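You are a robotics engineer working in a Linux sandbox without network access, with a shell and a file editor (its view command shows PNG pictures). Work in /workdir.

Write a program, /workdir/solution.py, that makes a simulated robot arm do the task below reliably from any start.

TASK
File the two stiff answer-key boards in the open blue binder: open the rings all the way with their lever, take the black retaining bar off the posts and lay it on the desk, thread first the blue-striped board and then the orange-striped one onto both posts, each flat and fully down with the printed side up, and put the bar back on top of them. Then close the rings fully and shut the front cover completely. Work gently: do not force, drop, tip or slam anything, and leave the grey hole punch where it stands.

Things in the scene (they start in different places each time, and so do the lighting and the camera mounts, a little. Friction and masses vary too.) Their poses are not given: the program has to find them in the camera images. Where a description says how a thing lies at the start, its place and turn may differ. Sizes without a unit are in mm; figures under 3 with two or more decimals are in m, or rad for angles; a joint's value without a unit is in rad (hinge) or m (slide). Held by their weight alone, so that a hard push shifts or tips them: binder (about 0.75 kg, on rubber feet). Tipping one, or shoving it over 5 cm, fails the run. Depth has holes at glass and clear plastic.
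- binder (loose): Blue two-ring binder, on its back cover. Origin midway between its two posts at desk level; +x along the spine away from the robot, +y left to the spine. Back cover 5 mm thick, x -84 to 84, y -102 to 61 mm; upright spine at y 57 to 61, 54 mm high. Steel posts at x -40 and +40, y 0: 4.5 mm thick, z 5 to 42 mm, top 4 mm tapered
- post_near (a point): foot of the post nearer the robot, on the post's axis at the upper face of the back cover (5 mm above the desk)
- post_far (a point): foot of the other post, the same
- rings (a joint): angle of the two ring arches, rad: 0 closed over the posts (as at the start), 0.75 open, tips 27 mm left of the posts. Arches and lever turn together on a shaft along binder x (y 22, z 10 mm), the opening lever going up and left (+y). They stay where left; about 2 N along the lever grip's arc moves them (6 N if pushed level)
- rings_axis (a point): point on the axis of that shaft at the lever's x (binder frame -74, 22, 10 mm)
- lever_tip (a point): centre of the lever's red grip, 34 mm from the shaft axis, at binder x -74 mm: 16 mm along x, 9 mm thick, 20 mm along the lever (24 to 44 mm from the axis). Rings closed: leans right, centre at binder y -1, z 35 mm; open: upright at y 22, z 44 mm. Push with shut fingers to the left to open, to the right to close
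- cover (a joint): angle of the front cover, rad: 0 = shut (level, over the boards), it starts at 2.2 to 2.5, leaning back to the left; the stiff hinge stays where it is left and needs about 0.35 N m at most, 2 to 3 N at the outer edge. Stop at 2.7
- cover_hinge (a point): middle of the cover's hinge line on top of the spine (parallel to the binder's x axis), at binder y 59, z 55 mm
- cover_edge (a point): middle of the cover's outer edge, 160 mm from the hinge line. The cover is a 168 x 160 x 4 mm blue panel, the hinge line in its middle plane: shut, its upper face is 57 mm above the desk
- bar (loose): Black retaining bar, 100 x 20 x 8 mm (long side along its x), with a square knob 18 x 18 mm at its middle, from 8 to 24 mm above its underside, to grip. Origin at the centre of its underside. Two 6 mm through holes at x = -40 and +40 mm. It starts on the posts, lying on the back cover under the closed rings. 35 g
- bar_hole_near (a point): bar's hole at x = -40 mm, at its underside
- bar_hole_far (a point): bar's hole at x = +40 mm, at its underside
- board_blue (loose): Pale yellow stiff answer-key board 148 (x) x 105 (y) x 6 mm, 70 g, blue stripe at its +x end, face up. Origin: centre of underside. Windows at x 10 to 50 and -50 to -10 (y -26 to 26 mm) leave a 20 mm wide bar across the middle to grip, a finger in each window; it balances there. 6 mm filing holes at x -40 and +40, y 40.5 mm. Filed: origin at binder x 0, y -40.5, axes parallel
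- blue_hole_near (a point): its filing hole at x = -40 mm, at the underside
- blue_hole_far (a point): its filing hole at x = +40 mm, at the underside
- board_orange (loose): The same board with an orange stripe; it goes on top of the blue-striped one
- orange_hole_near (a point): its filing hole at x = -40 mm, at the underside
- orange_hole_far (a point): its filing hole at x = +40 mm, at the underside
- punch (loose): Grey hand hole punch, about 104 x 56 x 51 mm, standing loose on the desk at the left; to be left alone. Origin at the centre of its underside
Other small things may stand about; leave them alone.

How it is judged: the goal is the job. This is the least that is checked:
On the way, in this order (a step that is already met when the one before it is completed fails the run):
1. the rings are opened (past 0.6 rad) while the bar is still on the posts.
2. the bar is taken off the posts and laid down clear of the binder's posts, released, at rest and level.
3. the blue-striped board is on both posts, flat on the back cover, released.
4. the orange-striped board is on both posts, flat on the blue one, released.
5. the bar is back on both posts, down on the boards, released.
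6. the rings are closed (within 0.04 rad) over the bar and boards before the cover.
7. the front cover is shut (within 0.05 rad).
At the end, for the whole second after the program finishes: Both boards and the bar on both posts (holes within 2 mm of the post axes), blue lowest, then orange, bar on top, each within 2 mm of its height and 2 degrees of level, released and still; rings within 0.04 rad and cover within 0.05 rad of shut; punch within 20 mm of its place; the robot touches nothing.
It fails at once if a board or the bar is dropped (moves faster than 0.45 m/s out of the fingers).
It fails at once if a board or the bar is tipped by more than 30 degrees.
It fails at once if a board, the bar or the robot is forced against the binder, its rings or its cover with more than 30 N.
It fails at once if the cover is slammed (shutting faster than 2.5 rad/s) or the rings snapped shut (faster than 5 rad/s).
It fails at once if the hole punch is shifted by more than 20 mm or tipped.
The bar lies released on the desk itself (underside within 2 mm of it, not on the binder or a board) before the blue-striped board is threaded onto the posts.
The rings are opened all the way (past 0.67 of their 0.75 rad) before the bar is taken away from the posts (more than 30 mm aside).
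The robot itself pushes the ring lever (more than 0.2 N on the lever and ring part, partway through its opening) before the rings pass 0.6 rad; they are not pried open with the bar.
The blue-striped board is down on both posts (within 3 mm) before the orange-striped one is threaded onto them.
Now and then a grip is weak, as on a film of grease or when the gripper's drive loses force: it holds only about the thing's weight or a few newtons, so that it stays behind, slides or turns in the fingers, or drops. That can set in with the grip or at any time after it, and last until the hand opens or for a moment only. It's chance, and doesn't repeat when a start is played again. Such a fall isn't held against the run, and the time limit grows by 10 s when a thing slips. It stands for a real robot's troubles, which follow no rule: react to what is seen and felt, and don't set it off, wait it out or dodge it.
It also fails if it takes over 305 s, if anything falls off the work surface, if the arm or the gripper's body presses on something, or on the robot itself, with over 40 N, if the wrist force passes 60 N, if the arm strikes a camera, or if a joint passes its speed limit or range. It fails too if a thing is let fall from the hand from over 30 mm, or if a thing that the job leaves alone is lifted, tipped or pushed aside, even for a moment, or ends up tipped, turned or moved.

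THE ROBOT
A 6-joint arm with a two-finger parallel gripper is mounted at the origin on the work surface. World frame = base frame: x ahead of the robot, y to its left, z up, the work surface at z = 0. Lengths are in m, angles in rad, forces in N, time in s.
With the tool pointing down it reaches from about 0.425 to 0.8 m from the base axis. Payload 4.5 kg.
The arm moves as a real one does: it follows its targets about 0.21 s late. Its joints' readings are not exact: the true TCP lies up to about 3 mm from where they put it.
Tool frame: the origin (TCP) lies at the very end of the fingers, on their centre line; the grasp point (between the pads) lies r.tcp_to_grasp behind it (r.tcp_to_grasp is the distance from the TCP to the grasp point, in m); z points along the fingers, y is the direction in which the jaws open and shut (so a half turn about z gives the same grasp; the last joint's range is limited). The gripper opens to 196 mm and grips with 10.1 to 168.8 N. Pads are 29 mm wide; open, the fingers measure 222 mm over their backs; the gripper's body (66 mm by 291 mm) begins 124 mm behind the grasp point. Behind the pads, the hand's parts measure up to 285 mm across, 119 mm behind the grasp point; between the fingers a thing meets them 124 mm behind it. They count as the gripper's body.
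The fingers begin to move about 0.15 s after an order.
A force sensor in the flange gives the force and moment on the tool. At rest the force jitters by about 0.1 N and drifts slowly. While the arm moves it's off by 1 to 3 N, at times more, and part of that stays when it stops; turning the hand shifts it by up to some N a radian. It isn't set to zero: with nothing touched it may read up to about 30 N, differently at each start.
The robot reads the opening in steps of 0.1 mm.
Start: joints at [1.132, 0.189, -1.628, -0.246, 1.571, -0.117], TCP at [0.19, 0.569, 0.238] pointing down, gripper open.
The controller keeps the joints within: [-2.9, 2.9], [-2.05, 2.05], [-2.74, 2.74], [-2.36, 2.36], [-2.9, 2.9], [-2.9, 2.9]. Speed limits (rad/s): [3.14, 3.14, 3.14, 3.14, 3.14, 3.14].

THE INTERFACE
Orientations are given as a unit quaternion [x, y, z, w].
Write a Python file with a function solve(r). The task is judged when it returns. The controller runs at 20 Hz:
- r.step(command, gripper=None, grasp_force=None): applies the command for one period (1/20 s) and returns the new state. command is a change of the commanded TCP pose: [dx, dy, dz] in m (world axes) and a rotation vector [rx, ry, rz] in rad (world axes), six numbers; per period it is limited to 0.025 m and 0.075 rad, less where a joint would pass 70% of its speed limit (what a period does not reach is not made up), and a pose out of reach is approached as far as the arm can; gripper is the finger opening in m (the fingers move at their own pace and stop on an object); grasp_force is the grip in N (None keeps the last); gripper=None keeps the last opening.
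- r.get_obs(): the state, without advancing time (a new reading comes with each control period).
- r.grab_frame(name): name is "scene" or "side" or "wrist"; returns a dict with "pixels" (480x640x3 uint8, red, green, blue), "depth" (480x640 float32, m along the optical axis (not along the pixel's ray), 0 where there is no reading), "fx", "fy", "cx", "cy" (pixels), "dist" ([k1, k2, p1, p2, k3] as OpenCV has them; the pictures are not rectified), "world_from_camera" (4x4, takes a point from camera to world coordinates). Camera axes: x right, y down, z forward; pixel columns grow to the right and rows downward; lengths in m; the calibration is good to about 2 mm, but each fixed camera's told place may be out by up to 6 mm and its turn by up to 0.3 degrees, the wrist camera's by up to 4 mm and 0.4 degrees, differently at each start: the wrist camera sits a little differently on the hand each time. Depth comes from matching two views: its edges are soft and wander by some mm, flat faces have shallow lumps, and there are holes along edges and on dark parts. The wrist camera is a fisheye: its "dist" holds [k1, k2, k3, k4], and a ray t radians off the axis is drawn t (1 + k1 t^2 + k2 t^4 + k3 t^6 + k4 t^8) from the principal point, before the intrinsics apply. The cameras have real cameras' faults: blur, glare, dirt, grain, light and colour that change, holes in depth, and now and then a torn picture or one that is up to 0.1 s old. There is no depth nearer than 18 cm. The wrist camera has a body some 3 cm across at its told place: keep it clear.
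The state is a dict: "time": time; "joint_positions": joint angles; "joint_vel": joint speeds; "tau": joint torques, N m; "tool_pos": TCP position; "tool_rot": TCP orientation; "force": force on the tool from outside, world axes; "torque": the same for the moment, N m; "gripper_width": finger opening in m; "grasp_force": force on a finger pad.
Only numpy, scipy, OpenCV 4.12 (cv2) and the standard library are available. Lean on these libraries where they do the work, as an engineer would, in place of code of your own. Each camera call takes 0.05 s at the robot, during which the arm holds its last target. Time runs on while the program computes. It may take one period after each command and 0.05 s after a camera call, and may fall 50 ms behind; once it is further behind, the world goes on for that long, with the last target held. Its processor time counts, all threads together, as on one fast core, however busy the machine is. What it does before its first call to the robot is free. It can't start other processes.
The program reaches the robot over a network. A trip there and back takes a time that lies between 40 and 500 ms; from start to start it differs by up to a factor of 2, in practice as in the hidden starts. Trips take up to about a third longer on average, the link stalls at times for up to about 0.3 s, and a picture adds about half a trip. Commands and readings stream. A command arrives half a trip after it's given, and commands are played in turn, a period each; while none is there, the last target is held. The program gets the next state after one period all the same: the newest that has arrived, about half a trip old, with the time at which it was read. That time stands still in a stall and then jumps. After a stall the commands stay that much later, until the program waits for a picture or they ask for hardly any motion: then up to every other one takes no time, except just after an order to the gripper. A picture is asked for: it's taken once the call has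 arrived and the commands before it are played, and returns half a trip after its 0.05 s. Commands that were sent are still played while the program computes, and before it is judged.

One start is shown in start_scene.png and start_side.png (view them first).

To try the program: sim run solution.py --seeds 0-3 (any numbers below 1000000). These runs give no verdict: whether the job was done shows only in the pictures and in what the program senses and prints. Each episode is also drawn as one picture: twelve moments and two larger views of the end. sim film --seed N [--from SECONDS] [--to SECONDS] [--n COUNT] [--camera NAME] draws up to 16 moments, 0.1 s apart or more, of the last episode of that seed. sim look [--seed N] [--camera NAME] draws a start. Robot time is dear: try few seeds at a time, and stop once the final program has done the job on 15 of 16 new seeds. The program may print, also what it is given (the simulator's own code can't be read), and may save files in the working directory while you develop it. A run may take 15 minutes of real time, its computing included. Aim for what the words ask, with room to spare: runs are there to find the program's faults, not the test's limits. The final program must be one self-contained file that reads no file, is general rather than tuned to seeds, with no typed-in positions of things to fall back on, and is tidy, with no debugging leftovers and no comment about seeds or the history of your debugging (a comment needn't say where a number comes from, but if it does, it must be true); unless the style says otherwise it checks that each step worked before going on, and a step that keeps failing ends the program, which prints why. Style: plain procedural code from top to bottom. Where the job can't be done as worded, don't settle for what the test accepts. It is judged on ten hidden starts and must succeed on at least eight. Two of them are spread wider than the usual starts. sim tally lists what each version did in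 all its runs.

View /workdir/start_scene.png

View /workdir/start_side.png

```bash
cd /workdir; ls -la; sim --help; nproc; python3 -V; python3 -c "import matplotlib"
```

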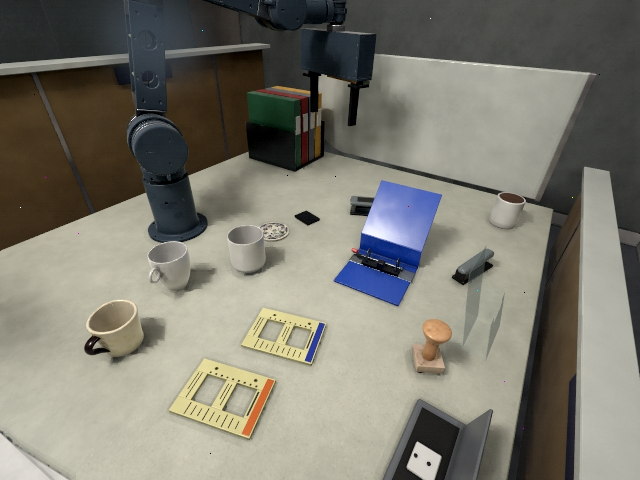

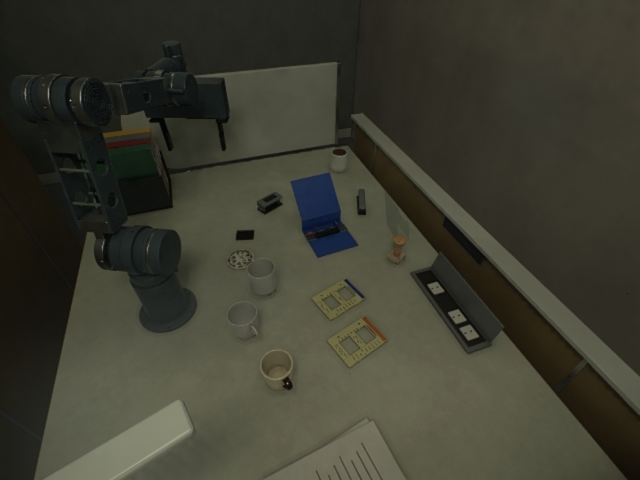

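```text
total 704
drwxr-xr-x  3 agent agent   4096 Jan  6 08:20 .
drwxr-xr-x 23 root  root    4096 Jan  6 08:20 ..
drwxr-xr-x  2 agent agent   4096 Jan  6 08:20 pics
-rw-r--r--  1 agent agent 404733 Jan  1  1970 start_scene.png
-rw-r--r--  1 agent agent 300699 Jan  1  1970 start_side.png
usage: sim [-h] {run,look,film,tally} ...

positional arguments:
  {run,look,film,tally}

options:
  -h, --help            show this help message and exit
4
Python 3.13.15
Traceback (most recent call last):
  File "<string>", line 1, in <module>
    import matplotlib
ModuleNotFoundError: No module named 'matplotlib'
```

```bash
cd /workdir; for c in run look film tally; do sim $c --help; done; ls pics; for s in 1 2 3 4; do sim look --seed $s; done; sim look --seed 0 --camera wrist
```

```text
usage: sim run [-h] [--seeds SEEDS] [--film] program

positional arguments:
  program

options:
  -h, --help     show this help message and exit
  --seeds SEEDS
  --film
usage: sim look [-h] [--seed SEED] [--camera CAMERA]

options:
  -h, --help       show this help message and exit
  --seed SEED
  --camera CAMERA
usage: sim film [-h] [--seed SEED] [--from START] [--to STOP] [--n N]
                [--camera CAMERA]

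options:
  -h, --help       show this help message and exit
  --seed SEED
  --from START
  --to STOP
  --n N
  --camera CAMERA
usage: sim tally [-h] [program]

positional arguments:
  program

options:
  -h, --help  show this help message and exit
picture: /workdir/pics/look_1.png
picture: /workdir/pics/look_2.png
picture: /workdir/pics/look_3.png
picture: /workdir/pics/look_4.png
picture: /workdir/pics/look_5.png
```

```bash
cd /workdir; python3 -c "
import cv2,numpy as np
im=[cv2.imread(f'pics/look_{i}.png') for i in range(1,6)]
print([i.shape for i in im])
cv2.imwrite('m.png',np.vstack([np.hstack(im[:2]),np.hstack(im[2:4])]))"
```

View /workdir/m.png

View /workdir/pics/look_5.png

```text
[(480, 640, 3), (480, 640, 3), (480, 640, 3), (480, 640, 3), (480, 640, 3)]
```

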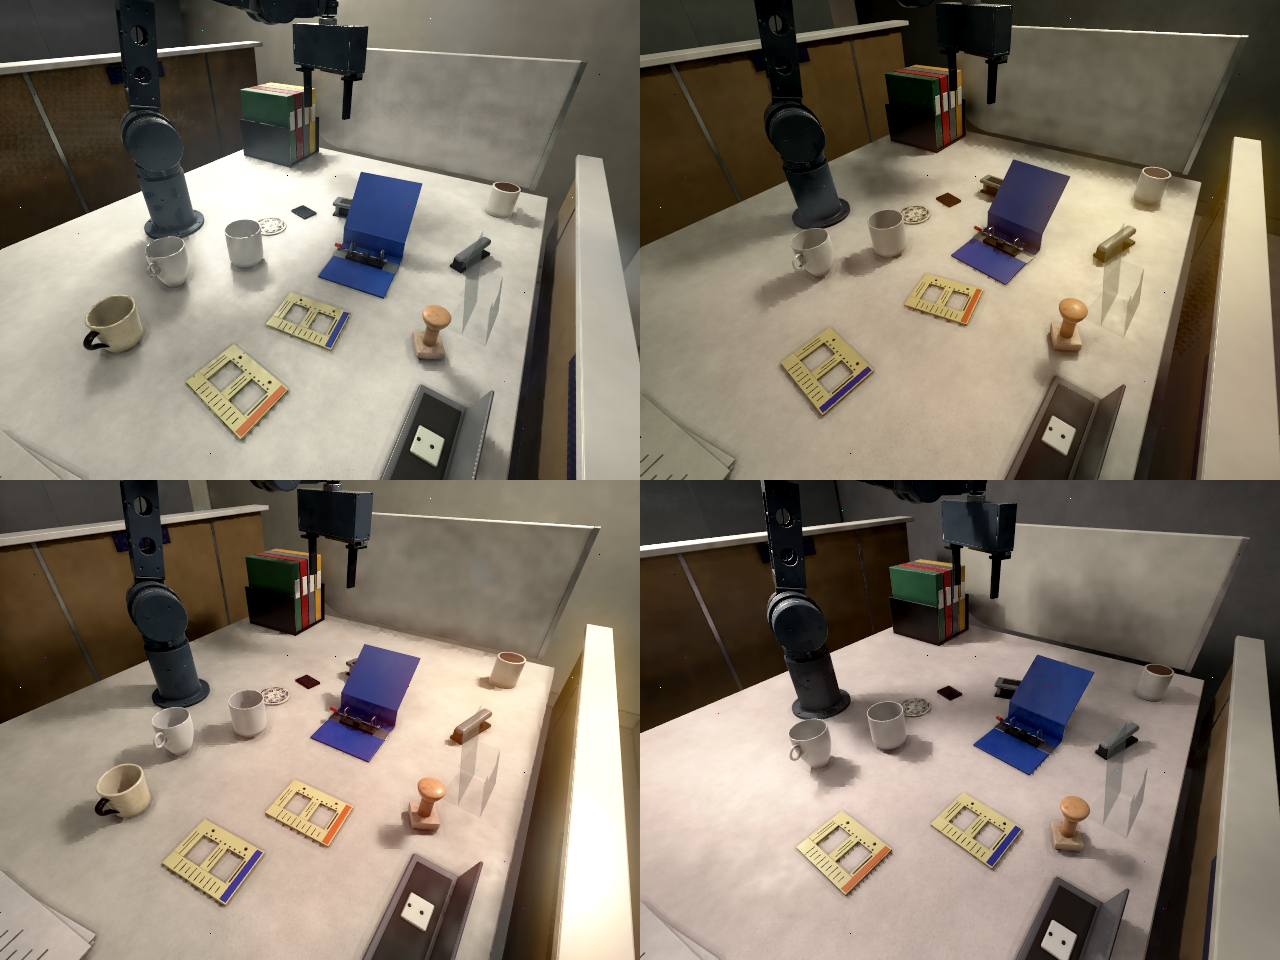

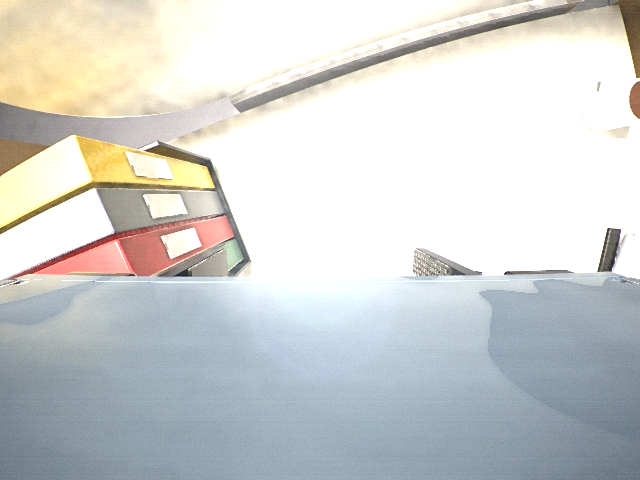

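```bash
cd /workdir; mkdir -p d; cat > p0.py <<'E'
import numpy as np, pickle, cv2
from scipy.spatial.transform import Rotation as R
def solve(r):
    np.set_printoptions(precision=4,suppress=True)
    o=r.get_obs(); print(o, r.tcp_to_grasp, [a for a in dir(r) if not a.startswith('_')])
    F={}
    for n in ['scene','side','wrist']:
        f=r.grab_frame(n); F[n]=f
        print(n,{k:v for k,v in f.items() if k not in('pixels','depth')}, r.get_obs()['time'])
    T=np.eye(4);T[:3,:3]=R.from_quat(o['tool_rot']).as_matrix();T[:3,3]=o['tool_pos']
    print(T);print(np.linalg.inv(T)@F['wrist']['world_from_camera'])
    pickle.dump((o,F),open('d/p0.pkl','wb'))
E
sim run p0.py --seeds 0
```

```text
seed 0: ran (2.21 s)
  peaks (forces smoothed over 0.04 s; joint_speed as a share of its limit): {'wrist_N': 0.05, 'joint_speed': 0.0}
  printed:
    {'time': 0.0, 'joint_positions': array([ 1.132 ,  0.1889, -1.628 , -0.2456,  1.5708, -0.117 ]), 'joint_vel': array([ 0.0014, -0.0014, -0.0016, -0.001 , -0.0021, -0.0002]), 'tau': array([  0.0147, -42.7366,  31.3599,  -8.2226,   0.0083,   0.0077]), 'tool_pos': array([0.1897, 0.5691, 0.2384]), 'tool_rot': array([ 0.8113,  0.5847, -0.0002,  0.0001]), 'force': array([  4.64  ,   8.7417, -14.631 ]), 'torque': array([ 0.2181, -0.2773, -0.0954]), 'grasp_force': 0.0, 'gripper_width': 0.196469} 0.0115 ['Unreachable', 'get_obs', 'grab_frame', 'step', 'tcp_to_grasp']
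    scene {'fx': 332.13333333333327, 'fy': 332.13333333333327, 'cx': 319.5, 'cy': 239.5, 'dist': array([0.0016, 0.    , 0.    , 0.    , 0.    ]), 'world_from_camera': array([[ 0.8349,  0.3393, -0.4334,  0.8295],
           [ 0.5504, -0.5131,  0.6586, -0.4733],
           [ 0.0011, -0.7884, -0.6152,  0.5761],
           [ 0.    ,  0.    ,  0.    ,  1.    ]])} 0.225
    side {'fx': 351.73333333333335, 'fy': 351.73333333333335, 'cx': 324.14000000000004, 'cy': 235.19333333333336, 'dist': array([0., 0., 0., 0., 0.]), 'world_from_camera': array([[ 0.9486, -0.2111,  0.2357,  0.2523],
           [-0.3164, -0.6465,  0.6942, -0.7866],
           [ 0.0058, -0.7331, -0.6801,  0.8989],
           [ 0.    ,  0.    ,  0.    ,  1.    ]])} 0.525
    wrist {'fx': 237.05, 'fy': 237.6, 'cx': 319.5, 'cy': 239.5, 'dist': array([0.3497, 0.0012, 0.    , 0.    ]), 'world_from_camera': array([[ 0.949 , -0.3099, -0.0579,  0.2123],
           [-0.3153, -0.9332, -0.1723,  0.6315],
           [-0.0006,  0.1817, -0.9834,  0.483 ],
           [ 0.    ,  0.    ,  0.    ,  1.    ]])} 0.8167
    [[ 0.3163  0.9487 -0.0002  0.1897]
     [ 0.9487 -0.3163 -0.0004  0.5691]
     [-0.0005 -0.0001 -1.      0.2384]
     [ 0.      0.      0.      1.    ]]
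    [[ 0.001  -0.9834 -0.1813  0.0662]
     [ 1.      0.0011 -0.0004  0.0017]
     [ 0.0006 -0.1813  0.9834 -0.2447]
     [ 0.      0.      0.      1.    ]]
1 run
```

```bash
cd /workdir; cat > a0.py <<'E'
import pickle,numpy as np,cv2
o,F=pickle.load(open('d/p0.pkl','rb'))
out=[]
for n in ['scene','side']:
    f=F[n];T=f['world_from_camera']
    xs=np.arange(0.1,1.0,.0015);ys=np.arange(0.55,-0.6,-.0015)
    X,Y=np.meshgrid(xs,ys);P=np.stack([X,Y,0*X+.005],-1)
    C=(P-T[:3,3])@T[:3,:3]
    u=C[...,0]/C[...,2]*f['fx']+f['cx'];v=C[...,1]/C[...,2]*f['fy']+f['cy']
    im=cv2.remap(f['pixels'][...,::-1].copy(),u.astype('f4'),v.astype('f4'),1)
    for x in np.arange(.2,1,.1): cv2.line(im,(int((x-.1)/.0015),0),(int((x-.1)/.0015),900),(0,0,0),1);cv2.putText(im,'%.1f'%x,(int((x-.1)/.0015),12),0,.4,(0,0,255))
    for y in np.arange(-.5,.55,.1): cv2.line(im,(0,int((.55-y)/.0015)),(900,int((.55-y)/.0015)),(0,0,0),1);cv2.putText(im,'%.1f'%y,(0,int((.55-y)/.0015)),0,.4,(0,0,255))
    out.append(im)
cv2.imwrite('m.png',np.hstack(out))
out=[]
for n in ['scene','side']:
    f=F[n];T=f['world_from_camera'];u,v=np.meshgrid(np.arange(640),np.arange(480));d=f['depth']
    P=np.stack([(u-f['cx'])/f['fx']*d,(v-f['cy'])/f['fy']*d,d],-1)@T[:3,:3].T+T[:3,3]
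    im=cv2.applyColorMap(np.clip((P[...,2]+.015)/.06*255,0,255).astype('u1'),cv2.COLORMAP_TURBO);im[d==0]=0;out.append(im)
cv2.imwrite('m2.png',np.hstack(out))
E
python3 a0.py
```

View /workdir/m.png

View /workdir/m2.png

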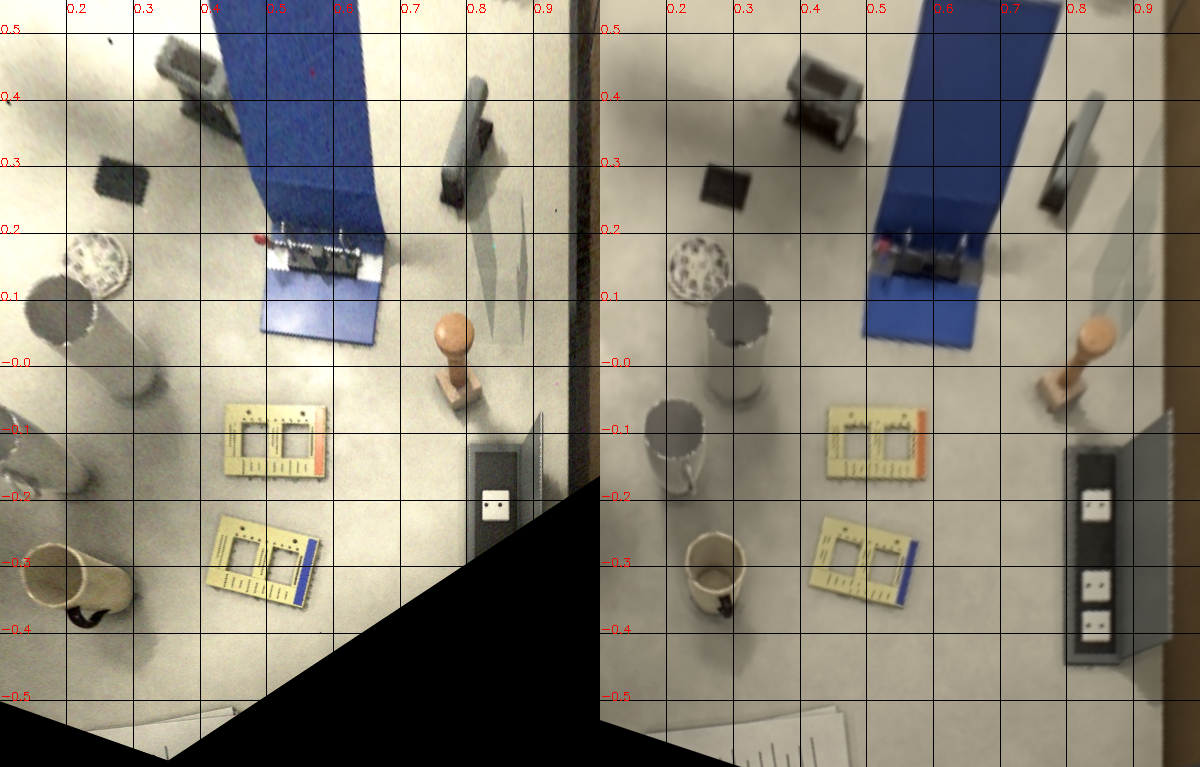

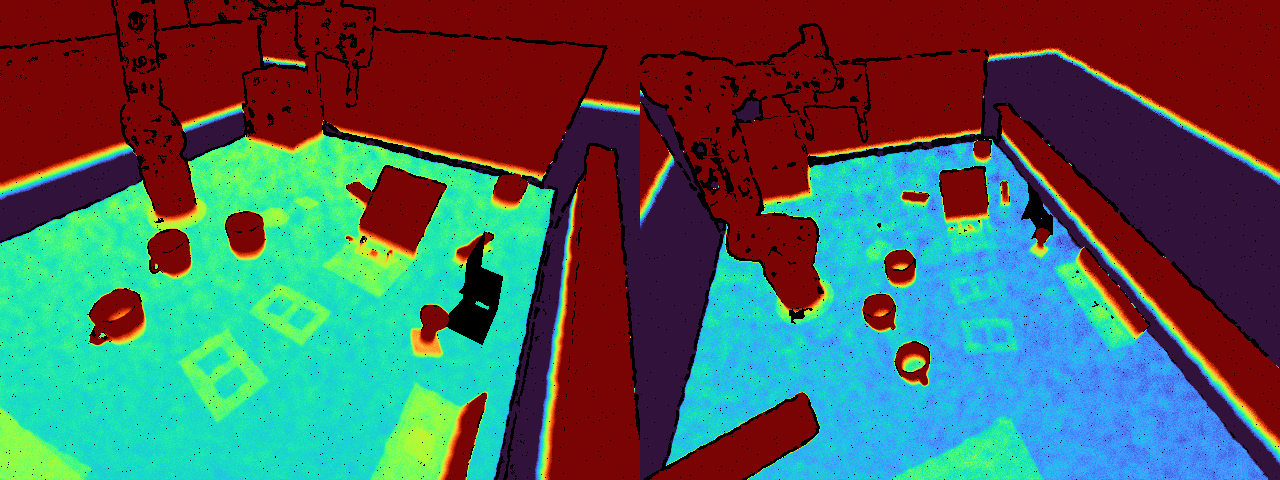

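```bash
cd /workdir; cat > p1.py <<'E'
import numpy as np, pickle, cv2
from scipy.spatial.transform import Rotation as R
def solve(r):
    np.set_printoptions(precision=4,suppress=True,linewidth=200)
    o=r.get_obs(); S={'p':o['tool_pos'].copy(),'R':R.from_quat(o['tool_rot'])}; L=[];F={}
    def step(p,Q,**k):
        o=r.step(np.r_[p-S['p'],(Q*S['R'].inv()).as_rotvec()],**k);S['p']=p;S['R']=Q;L.append((p,Q.as_quat(),o));return o
    def down(yaw): return R.from_euler('z',yaw+np.pi/2)*R.from_euler('x',np.pi)
    def move(p,Q,v=.2,**k):
        p=np.array(p);p0=S['p'];Q0=S['R'];rv=(Q*Q0.inv()).as_rotvec()
        n=int(max(np.linalg.norm(p-p0)/v,np.linalg.norm(rv)/.6,.3)*20*1.5)+1
        for i in range(1,n+1):
            s=i/n;s=s*s*(3-2*s);step(p0+s*(p-p0),R.from_rotvec(rv*s)*Q0,**k)
    def wait(t,**k):
        for i in range(int(t*20)): o=step(S['p'],S['R'],**k)
        return o
    def snap(n,c='wrist'):
        wait(.7);f=r.grab_frame(c);o=r.get_obs();F[n]=(f,o);print(n,o['time'],(o['tool_pos']-S['p'])*1e3,(R.from_quat(o['tool_rot'])*S['R'].inv()).as_rotvec(),o['force'],o['joint_positions'],o['gripper_width'])
    Q=down(-.12)
    move([.25,.5,.28],Q,gripper=.03)
    move([.58,.1,.28],Q);snap('b28')
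    move([.58,.1,.12],Q);snap('b12')
    move([.58,.1,.06],Q);snap('b06')
    move([.576,.06,.02],Q,.1);snap('b02');snap('b02b')
    move([.58,.1,.06],Q,.1)
    move([.585,.143,.06],Q);snap('k06')
    move([.515,-.112,.07],down(0));snap('o07')
    move([.515,-.112,.02],down(0),gripper=.045);snap('o02')
    move([.515,-.112,.07],down(0))
    move([.68,-.2,.05],down(0),gripper=0);snap('fing','scene');snap('fingw')
    move([.68,-.2,.05],down(1.2));snap('fing2','scene');snap('fingw2')
    move([.68,-.2,.05],down(0))
    move([.68,-.2,.008],down(0),.05);o=wait(1);f0=o['force']
    for i in range(200):
        o=step(S['p']-[0,0,.00015],S['R'])
        if i>20:print('%.2f'%o['time'],'%.2f'%(S['p'][2]*1e3),o['tool_pos']*1e3,o['force']-f0)
        if o['force'][2]-f0[2]>2:break
    for i in range(25):
        o=step(S['p'],S['R']);print('%.2f'%o['time'],'%.2f'%(S['p'][2]*1e3),o['tool_pos']*1e3,o['force']-f0)
    move([.68,-.2,.05],down(0))
    pickle.dump((L,F),open('d/p1.pkl','wb'))
    for n,(f,o) in F.items(): cv2.imwrite(f'd/{n}.png',f['pixels'][...,::-1])
E
sim run p1.py --seeds 0; python3 -c "
import cv2,numpy as np
im=[cv2.imread(f'd/{i}.png') for i in 'b28 b12 b06 b02 k06 o07 o02 fingw'.split()]
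im=[cv2.resize(i[20:320,120:520],None,fx=2,fy=2,interpolation=cv2.INTER_CUBIC) for i in im]
cv2.imwrite('m.png',np.vstack([np.hstack(im[:2]),np.hstack(im[2:4])]))
cv2.imwrite('m2.png',np.vstack([np.hstack(im[4:6]),np.hstack(im[6:8])]))
cv2.imwrite('m3.png',np.hstack([cv2.resize(cv2.imread(f'd/{i}.png')[100:440,250:520],None,fx=3,fy=3,interpolation=cv2.INTER_CUBIC) for i in ['fing','fing2']]))"
```

View /workdir/m.png

View /workdir/m2.png

View /workdir/m3.png

```text
seed 0: ran (40.22 s, 0.23 s of it while the program computed)
  peaks (forces smoothed over 0.04 s; joint_speed as a share of its limit): {'wrist_N': 23.12, 'joint_speed': 0.2}
  printed:
    b28 5.625 [0.0394 0.1602 0.1337] [ 0.0006 -0.0001  0.    ] [  1.897    9.412  -14.6203] [ 0.0514  0.1383 -1.5522 -0.1199  1.5714 -1.3994] 0.029972
    b12 7.9 [0.0727 0.1489 0.1878] [ 0.0006 -0.0002 -0.    ] [  2.6522   9.2356 -14.712 ] [ 0.0514  0.298  -1.9074 -0.6349  1.5713 -1.3994] 0.029972
    b06 9.4083 [0.0982 0.153  0.2244] [ 0.0006 -0.0003  0.    ] [  2.0538   9.0199 -14.1469] [ 0.0514  0.4134 -1.987  -0.8299  1.5713 -1.3994] 0.029972
    b02 11.3417 [0.0707 0.1048 0.1634] [ 0.0004 -0.0002  0.    ] [  2.2593   9.5013 -14.6088] [-0.0175  0.4891 -2.0551 -0.9736  1.5712 -1.4683] 0.029972
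    b02b 12.35 [0.0599 0.0889 0.1439] [ 0.0004 -0.0001 -0.    ] [  2.3822   9.2496 -14.553 ] [-0.0175  0.4892 -2.0551 -0.9736  1.5712 -1.4683] 0.029972
    k06 14.7667 [0.0518 0.0441 0.1269] [ 0.0004 -0.0001 -0.0001] [  2.3603   8.6642 -14.5958] [ 0.123   0.4407 -1.9401 -0.8101  1.5712 -1.3277] 0.029972
    o07 17.8167 [0.0699 0.153  0.1367] [ 0.0005 -0.0001  0.    ] [  0.7321   8.7745 -14.7914] [-0.3475  0.2648 -2.1769 -0.8709  1.5713 -1.9183] 0.029972
    o02 19.325 [0.0913 0.1274 0.2006] [ 0.0005 -0.0002  0.    ] [  1.2296   9.0491 -14.6154] [-0.3475  0.4011 -2.2294 -1.0597  1.5713 -1.9183] 0.044958
    fing 22.2917 [0.0468 0.1461 0.1509] [ 0.0005 -0.0001  0.    ] [  0.8263   9.1853 -14.7031] [-0.3851  0.6759 -1.5466 -0.6516  1.5713 -1.9559] 0.000508
    fingw 23.3 [0.061  0.135  0.1404] [ 0.0005 -0.0001 -0.    ] [  0.8717   9.4883 -14.4961] [-0.3851  0.676  -1.5465 -0.6516  1.5713 -1.9559] 0.000508
    fing2 27.45 [21.2533 64.2141  0.1556] [-0.0567  0.0119 -0.1345] [ -7.871    1.4315 -14.8999] [-0.2637  0.6921 -1.5166 -0.6373  1.5129 -2.9   ] 0.000508
    fingw2 28.4167 [21.2547 64.2304  0.1527] [-0.0567  0.0119 -0.1344] [ -8.0717   1.817  -14.596 ] [-0.2637  0.6921 -1.5166 -0.6373  1.5129 -2.9   ] 0.000508
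    34.91 4.70 [ 701.2558 -135.7636    6.0655] [-0.1129 -0.1174  0.2879]
    34.96 4.55 [ 701.2493 -135.7636    5.9088] [ 0.0771 -0.5381  0.1159]
    35.01 4.40 [ 701.2496 -135.7647    5.7593] [ 0.092  -0.2762 -0.0814]
    35.06 4.25 [ 701.2573 -135.7706    5.6183] [-0.038  -0.2643  0.1051]
    35.11 4.10 [ 701.2562 -135.7592    5.4672] [ 0.3537 -0.1077 -0.165 ]
    35.16 3.95 [ 701.249  -135.7756    5.3135] [ 0.2208 -0.4777 -0.0814]
    35.21 3.80 [ 701.2544 -135.7637    5.1673] [-0.189  -0.0357  0.0106]
    35.26 3.65 [ 701.2547 -135.7707    5.015 ] [-0.1203 -0.5278  0.1306]
    35.31 3.50 [ 701.2585 -135.7648    4.8732] [-0.7343 -0.0875  0.3433]
    35.36 3.35 [ 701.2524 -135.7702    4.717 ] [-0.2278 -0.2976  0.1404]
    35.41 3.20 [ 701.2557 -135.767     4.5674] [-0.3162 -0.2074  0.1435]
    35.46 3.05 [ 701.2548 -135.7672    4.4171] [-0.4564 -0.2425  0.0885]
    35.51 2.90 [ 701.2535 -135.7689    4.2669] [-0.1517 -0.3998 -0.0301]
    35.56 2.75 [ 701.2495 -135.766     4.1093] [-0.2618 -0.7244  0.1055]
    35.61 2.60 [ 701.2522 -135.7711    3.9632] [-0.3443 -0.5785 -0.1447]
    35.66 2.45 [ 701.2526 -135.7746    3.8149] [-0.1142 -0.2977 -0.0413]
    35.71 2.30 [ 701.2533 -135.7694    3.6636] [-0.3428 -0.5012 -0.1582]
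    35.76 2.15 [ 701.2511 -135.7697    3.5101] [ 0.0292 -0.3013  0.0014]
    35.81 2.00 [ 701.255  -135.7723    3.3668] [-0.0983 -0.1459  0.0233]
    35.86 1.85 [ 701.2539 -135.7637    3.2141] [-0.6328 -0.4395  0.0128]
    35.91 1.70 [ 701.2539 -135.7714    3.0657] [-0.4822 -0.6932 -0.1211]
    35.96 1.55 [ 701.2528 -135.7638    2.9111] [-0.3892 -0.3163  0.1125]
    36.01 1.40 [ 701.2548 -135.7691    2.7669] [-0.4768 -0.2725  0.4084]
    36.06 1.25 [ 701.257  -135.7693    2.6197] [-0.3074 -0.3422  0.3108]
    36.11 1.10 [ 701.2554 -135.7674    2.4686] [-0.439  -0.3667  0.3294]
    36.16 0.95 [ 701.2603 -135.7674    2.3227] [-0.4201 -0.3181  0.2984]
    36.20 0.80 [ 701.2493 -135.7715    2.1852] [-0.2628 -0.6429  0.4549]
    36.26 0.65 [ 701.2613 -135.7698    2.0222] [-0.536  -0.2782 -0.0353]
    36.31 0.50 [ 701.2512 -135.7641    1.8614] [-0.211  -0.419   0.3528]
    36.36 0.35 [ 701.2493 -135.767     1.7114] [-0.3482 -0.2262 -0.0616]
    36.41 0.20 [ 701.2487 -135.7702    1.5601] [-0.4924 -0.0054 -0.2186]
    36.46 0.05 [ 701.2542 -135.7691    1.4154] [-0.2922 -0.4362  0.2601]
    36.51 -0.10 [ 701.2592 -135.7693    1.2698] [-0.2447 -0.3698  0.0693]
    36.56 -0.25 [ 701.2521 -135.7617    1.1133] [-0.0345 -0.2494 -0.0477]
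    36.61 -0.40 [ 701.2504 -135.7681    0.9626] [-0.3637 -0.1498 -0.0452]
    36.65 -0.55 [ 701.2544 -135.7656    0.8409] [-0.4813 -0.2463 -0.128 ]
    36.71 -0.70 [ 701.256  -135.773     0.6684] [-0.5954 -0.1718 -0.0182]
    36.76 -0.85 [ 701.2537 -135.7642    0.5161] [-0.3762 -0.1396  0.2479]
    36.80 -1.00 [ 701.2571 -135.7676    0.3956] [-0.4414 -0.1278  0.2432]
    36.86 -1.15 [ 701.2985 -135.7756    0.2822] [-1.8022  0.0143  2.3119]
    36.91 -1.15 [ 701.3166 -135.7867    0.2357] [-3.2668  0.6366  4.3371]
    36.96 -1.15 [ 701.3274 -135.7905    0.1983] [-5.362   1.2839  7.0654]
    37.01 -1.15 [ 701.3375 -135.7938    0.169 ] [-7.2159  1.6951  8.9655]
    37.06 -1.15 [ 701.3469 -135.796     0.1529] [-8.9755  2.1674 11.0179]
    37.11 -1.15 [ 701.3539 -135.8009    0.1311] [-11.1034   2.2163  13.1054]
    37.16 -1.15 [ 701.3668 -135.8007    0.1225] [-12.5599   2.8617  15.0543]
    37.21 -1.15 [ 701.3648 -135.8023    0.1106] [-13.1579   2.9181  15.747 ]
    37.26 -1.15 [ 701.3679 -135.807     0.1034] [-13.8216   3.212   16.8744]
    37.31 -1.15 [ 701.3727 -135.8023    0.1012] [-14.1241   3.1573  17.0067]
    37.36 -1.15 [ 701.3727 -135.795     0.0993] [-14.4649   3.3408  17.1414]
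    37.41 -1.15 [ 701.3686 -135.8027    0.0958] [-14.6222   3.4851  17.4121]
    37.45 -1.15 [ 701.3725 -135.8076    0.1002] [-14.8659   3.4284  17.202 ]
    37.51 -1.15 [ 701.3744 -135.8027    0.0996] [-14.8695   3.3598  17.395 ]
    37.56 -1.15 [ 701.3741 -135.8022    0.0968] [-14.8889   3.5205  17.645 ]
    37.61 -1.15 [ 701.3729 -135.7983    0.0941] [-15.1116   3.2129  17.636 ]
    37.66 -1.15 [ 701.3717 -135.8108    0.0935] [-14.9071   3.0905  17.6203]
    37.71 -1.15 [ 701.3726 -135.8035    0.0938] [-14.9799   3.4434  17.6238]
    37.76 -1.15 [ 701.3724 -135.8071    0.0954] [-14.9305   3.3624  17.67  ]
    37.81 -1.15 [ 701.3667 -135.8101    0.0871] [-15.1799   3.2743  17.6873]
    37.86 -1.15 [ 701.3675 -135.8012    0.0861] [-15.2417   3.2544  17.6366]
    37.91 -1.15 [ 701.3709 -135.8042    0.0927] [-15.0091   3.1041  17.623 ]
    37.96 -1.15 [ 701.3719 -135.8018    0.0923] [-14.8155   3.1615  17.7015]
    38.01 -1.15 [ 701.371  -135.8019    0.0962] [-14.845    3.3737  17.5741]
    38.06 -1.15 [ 701.3733 -135.808     0.0951] [-15.0649   3.7143  17.4374]
    38.10 -1.15 [ 701.3715 -135.804     0.0918] [-14.9301   3.274   18.1087]
seed 0 drawn, picture: /workdir/pics/film_2_0.png
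1 run
```

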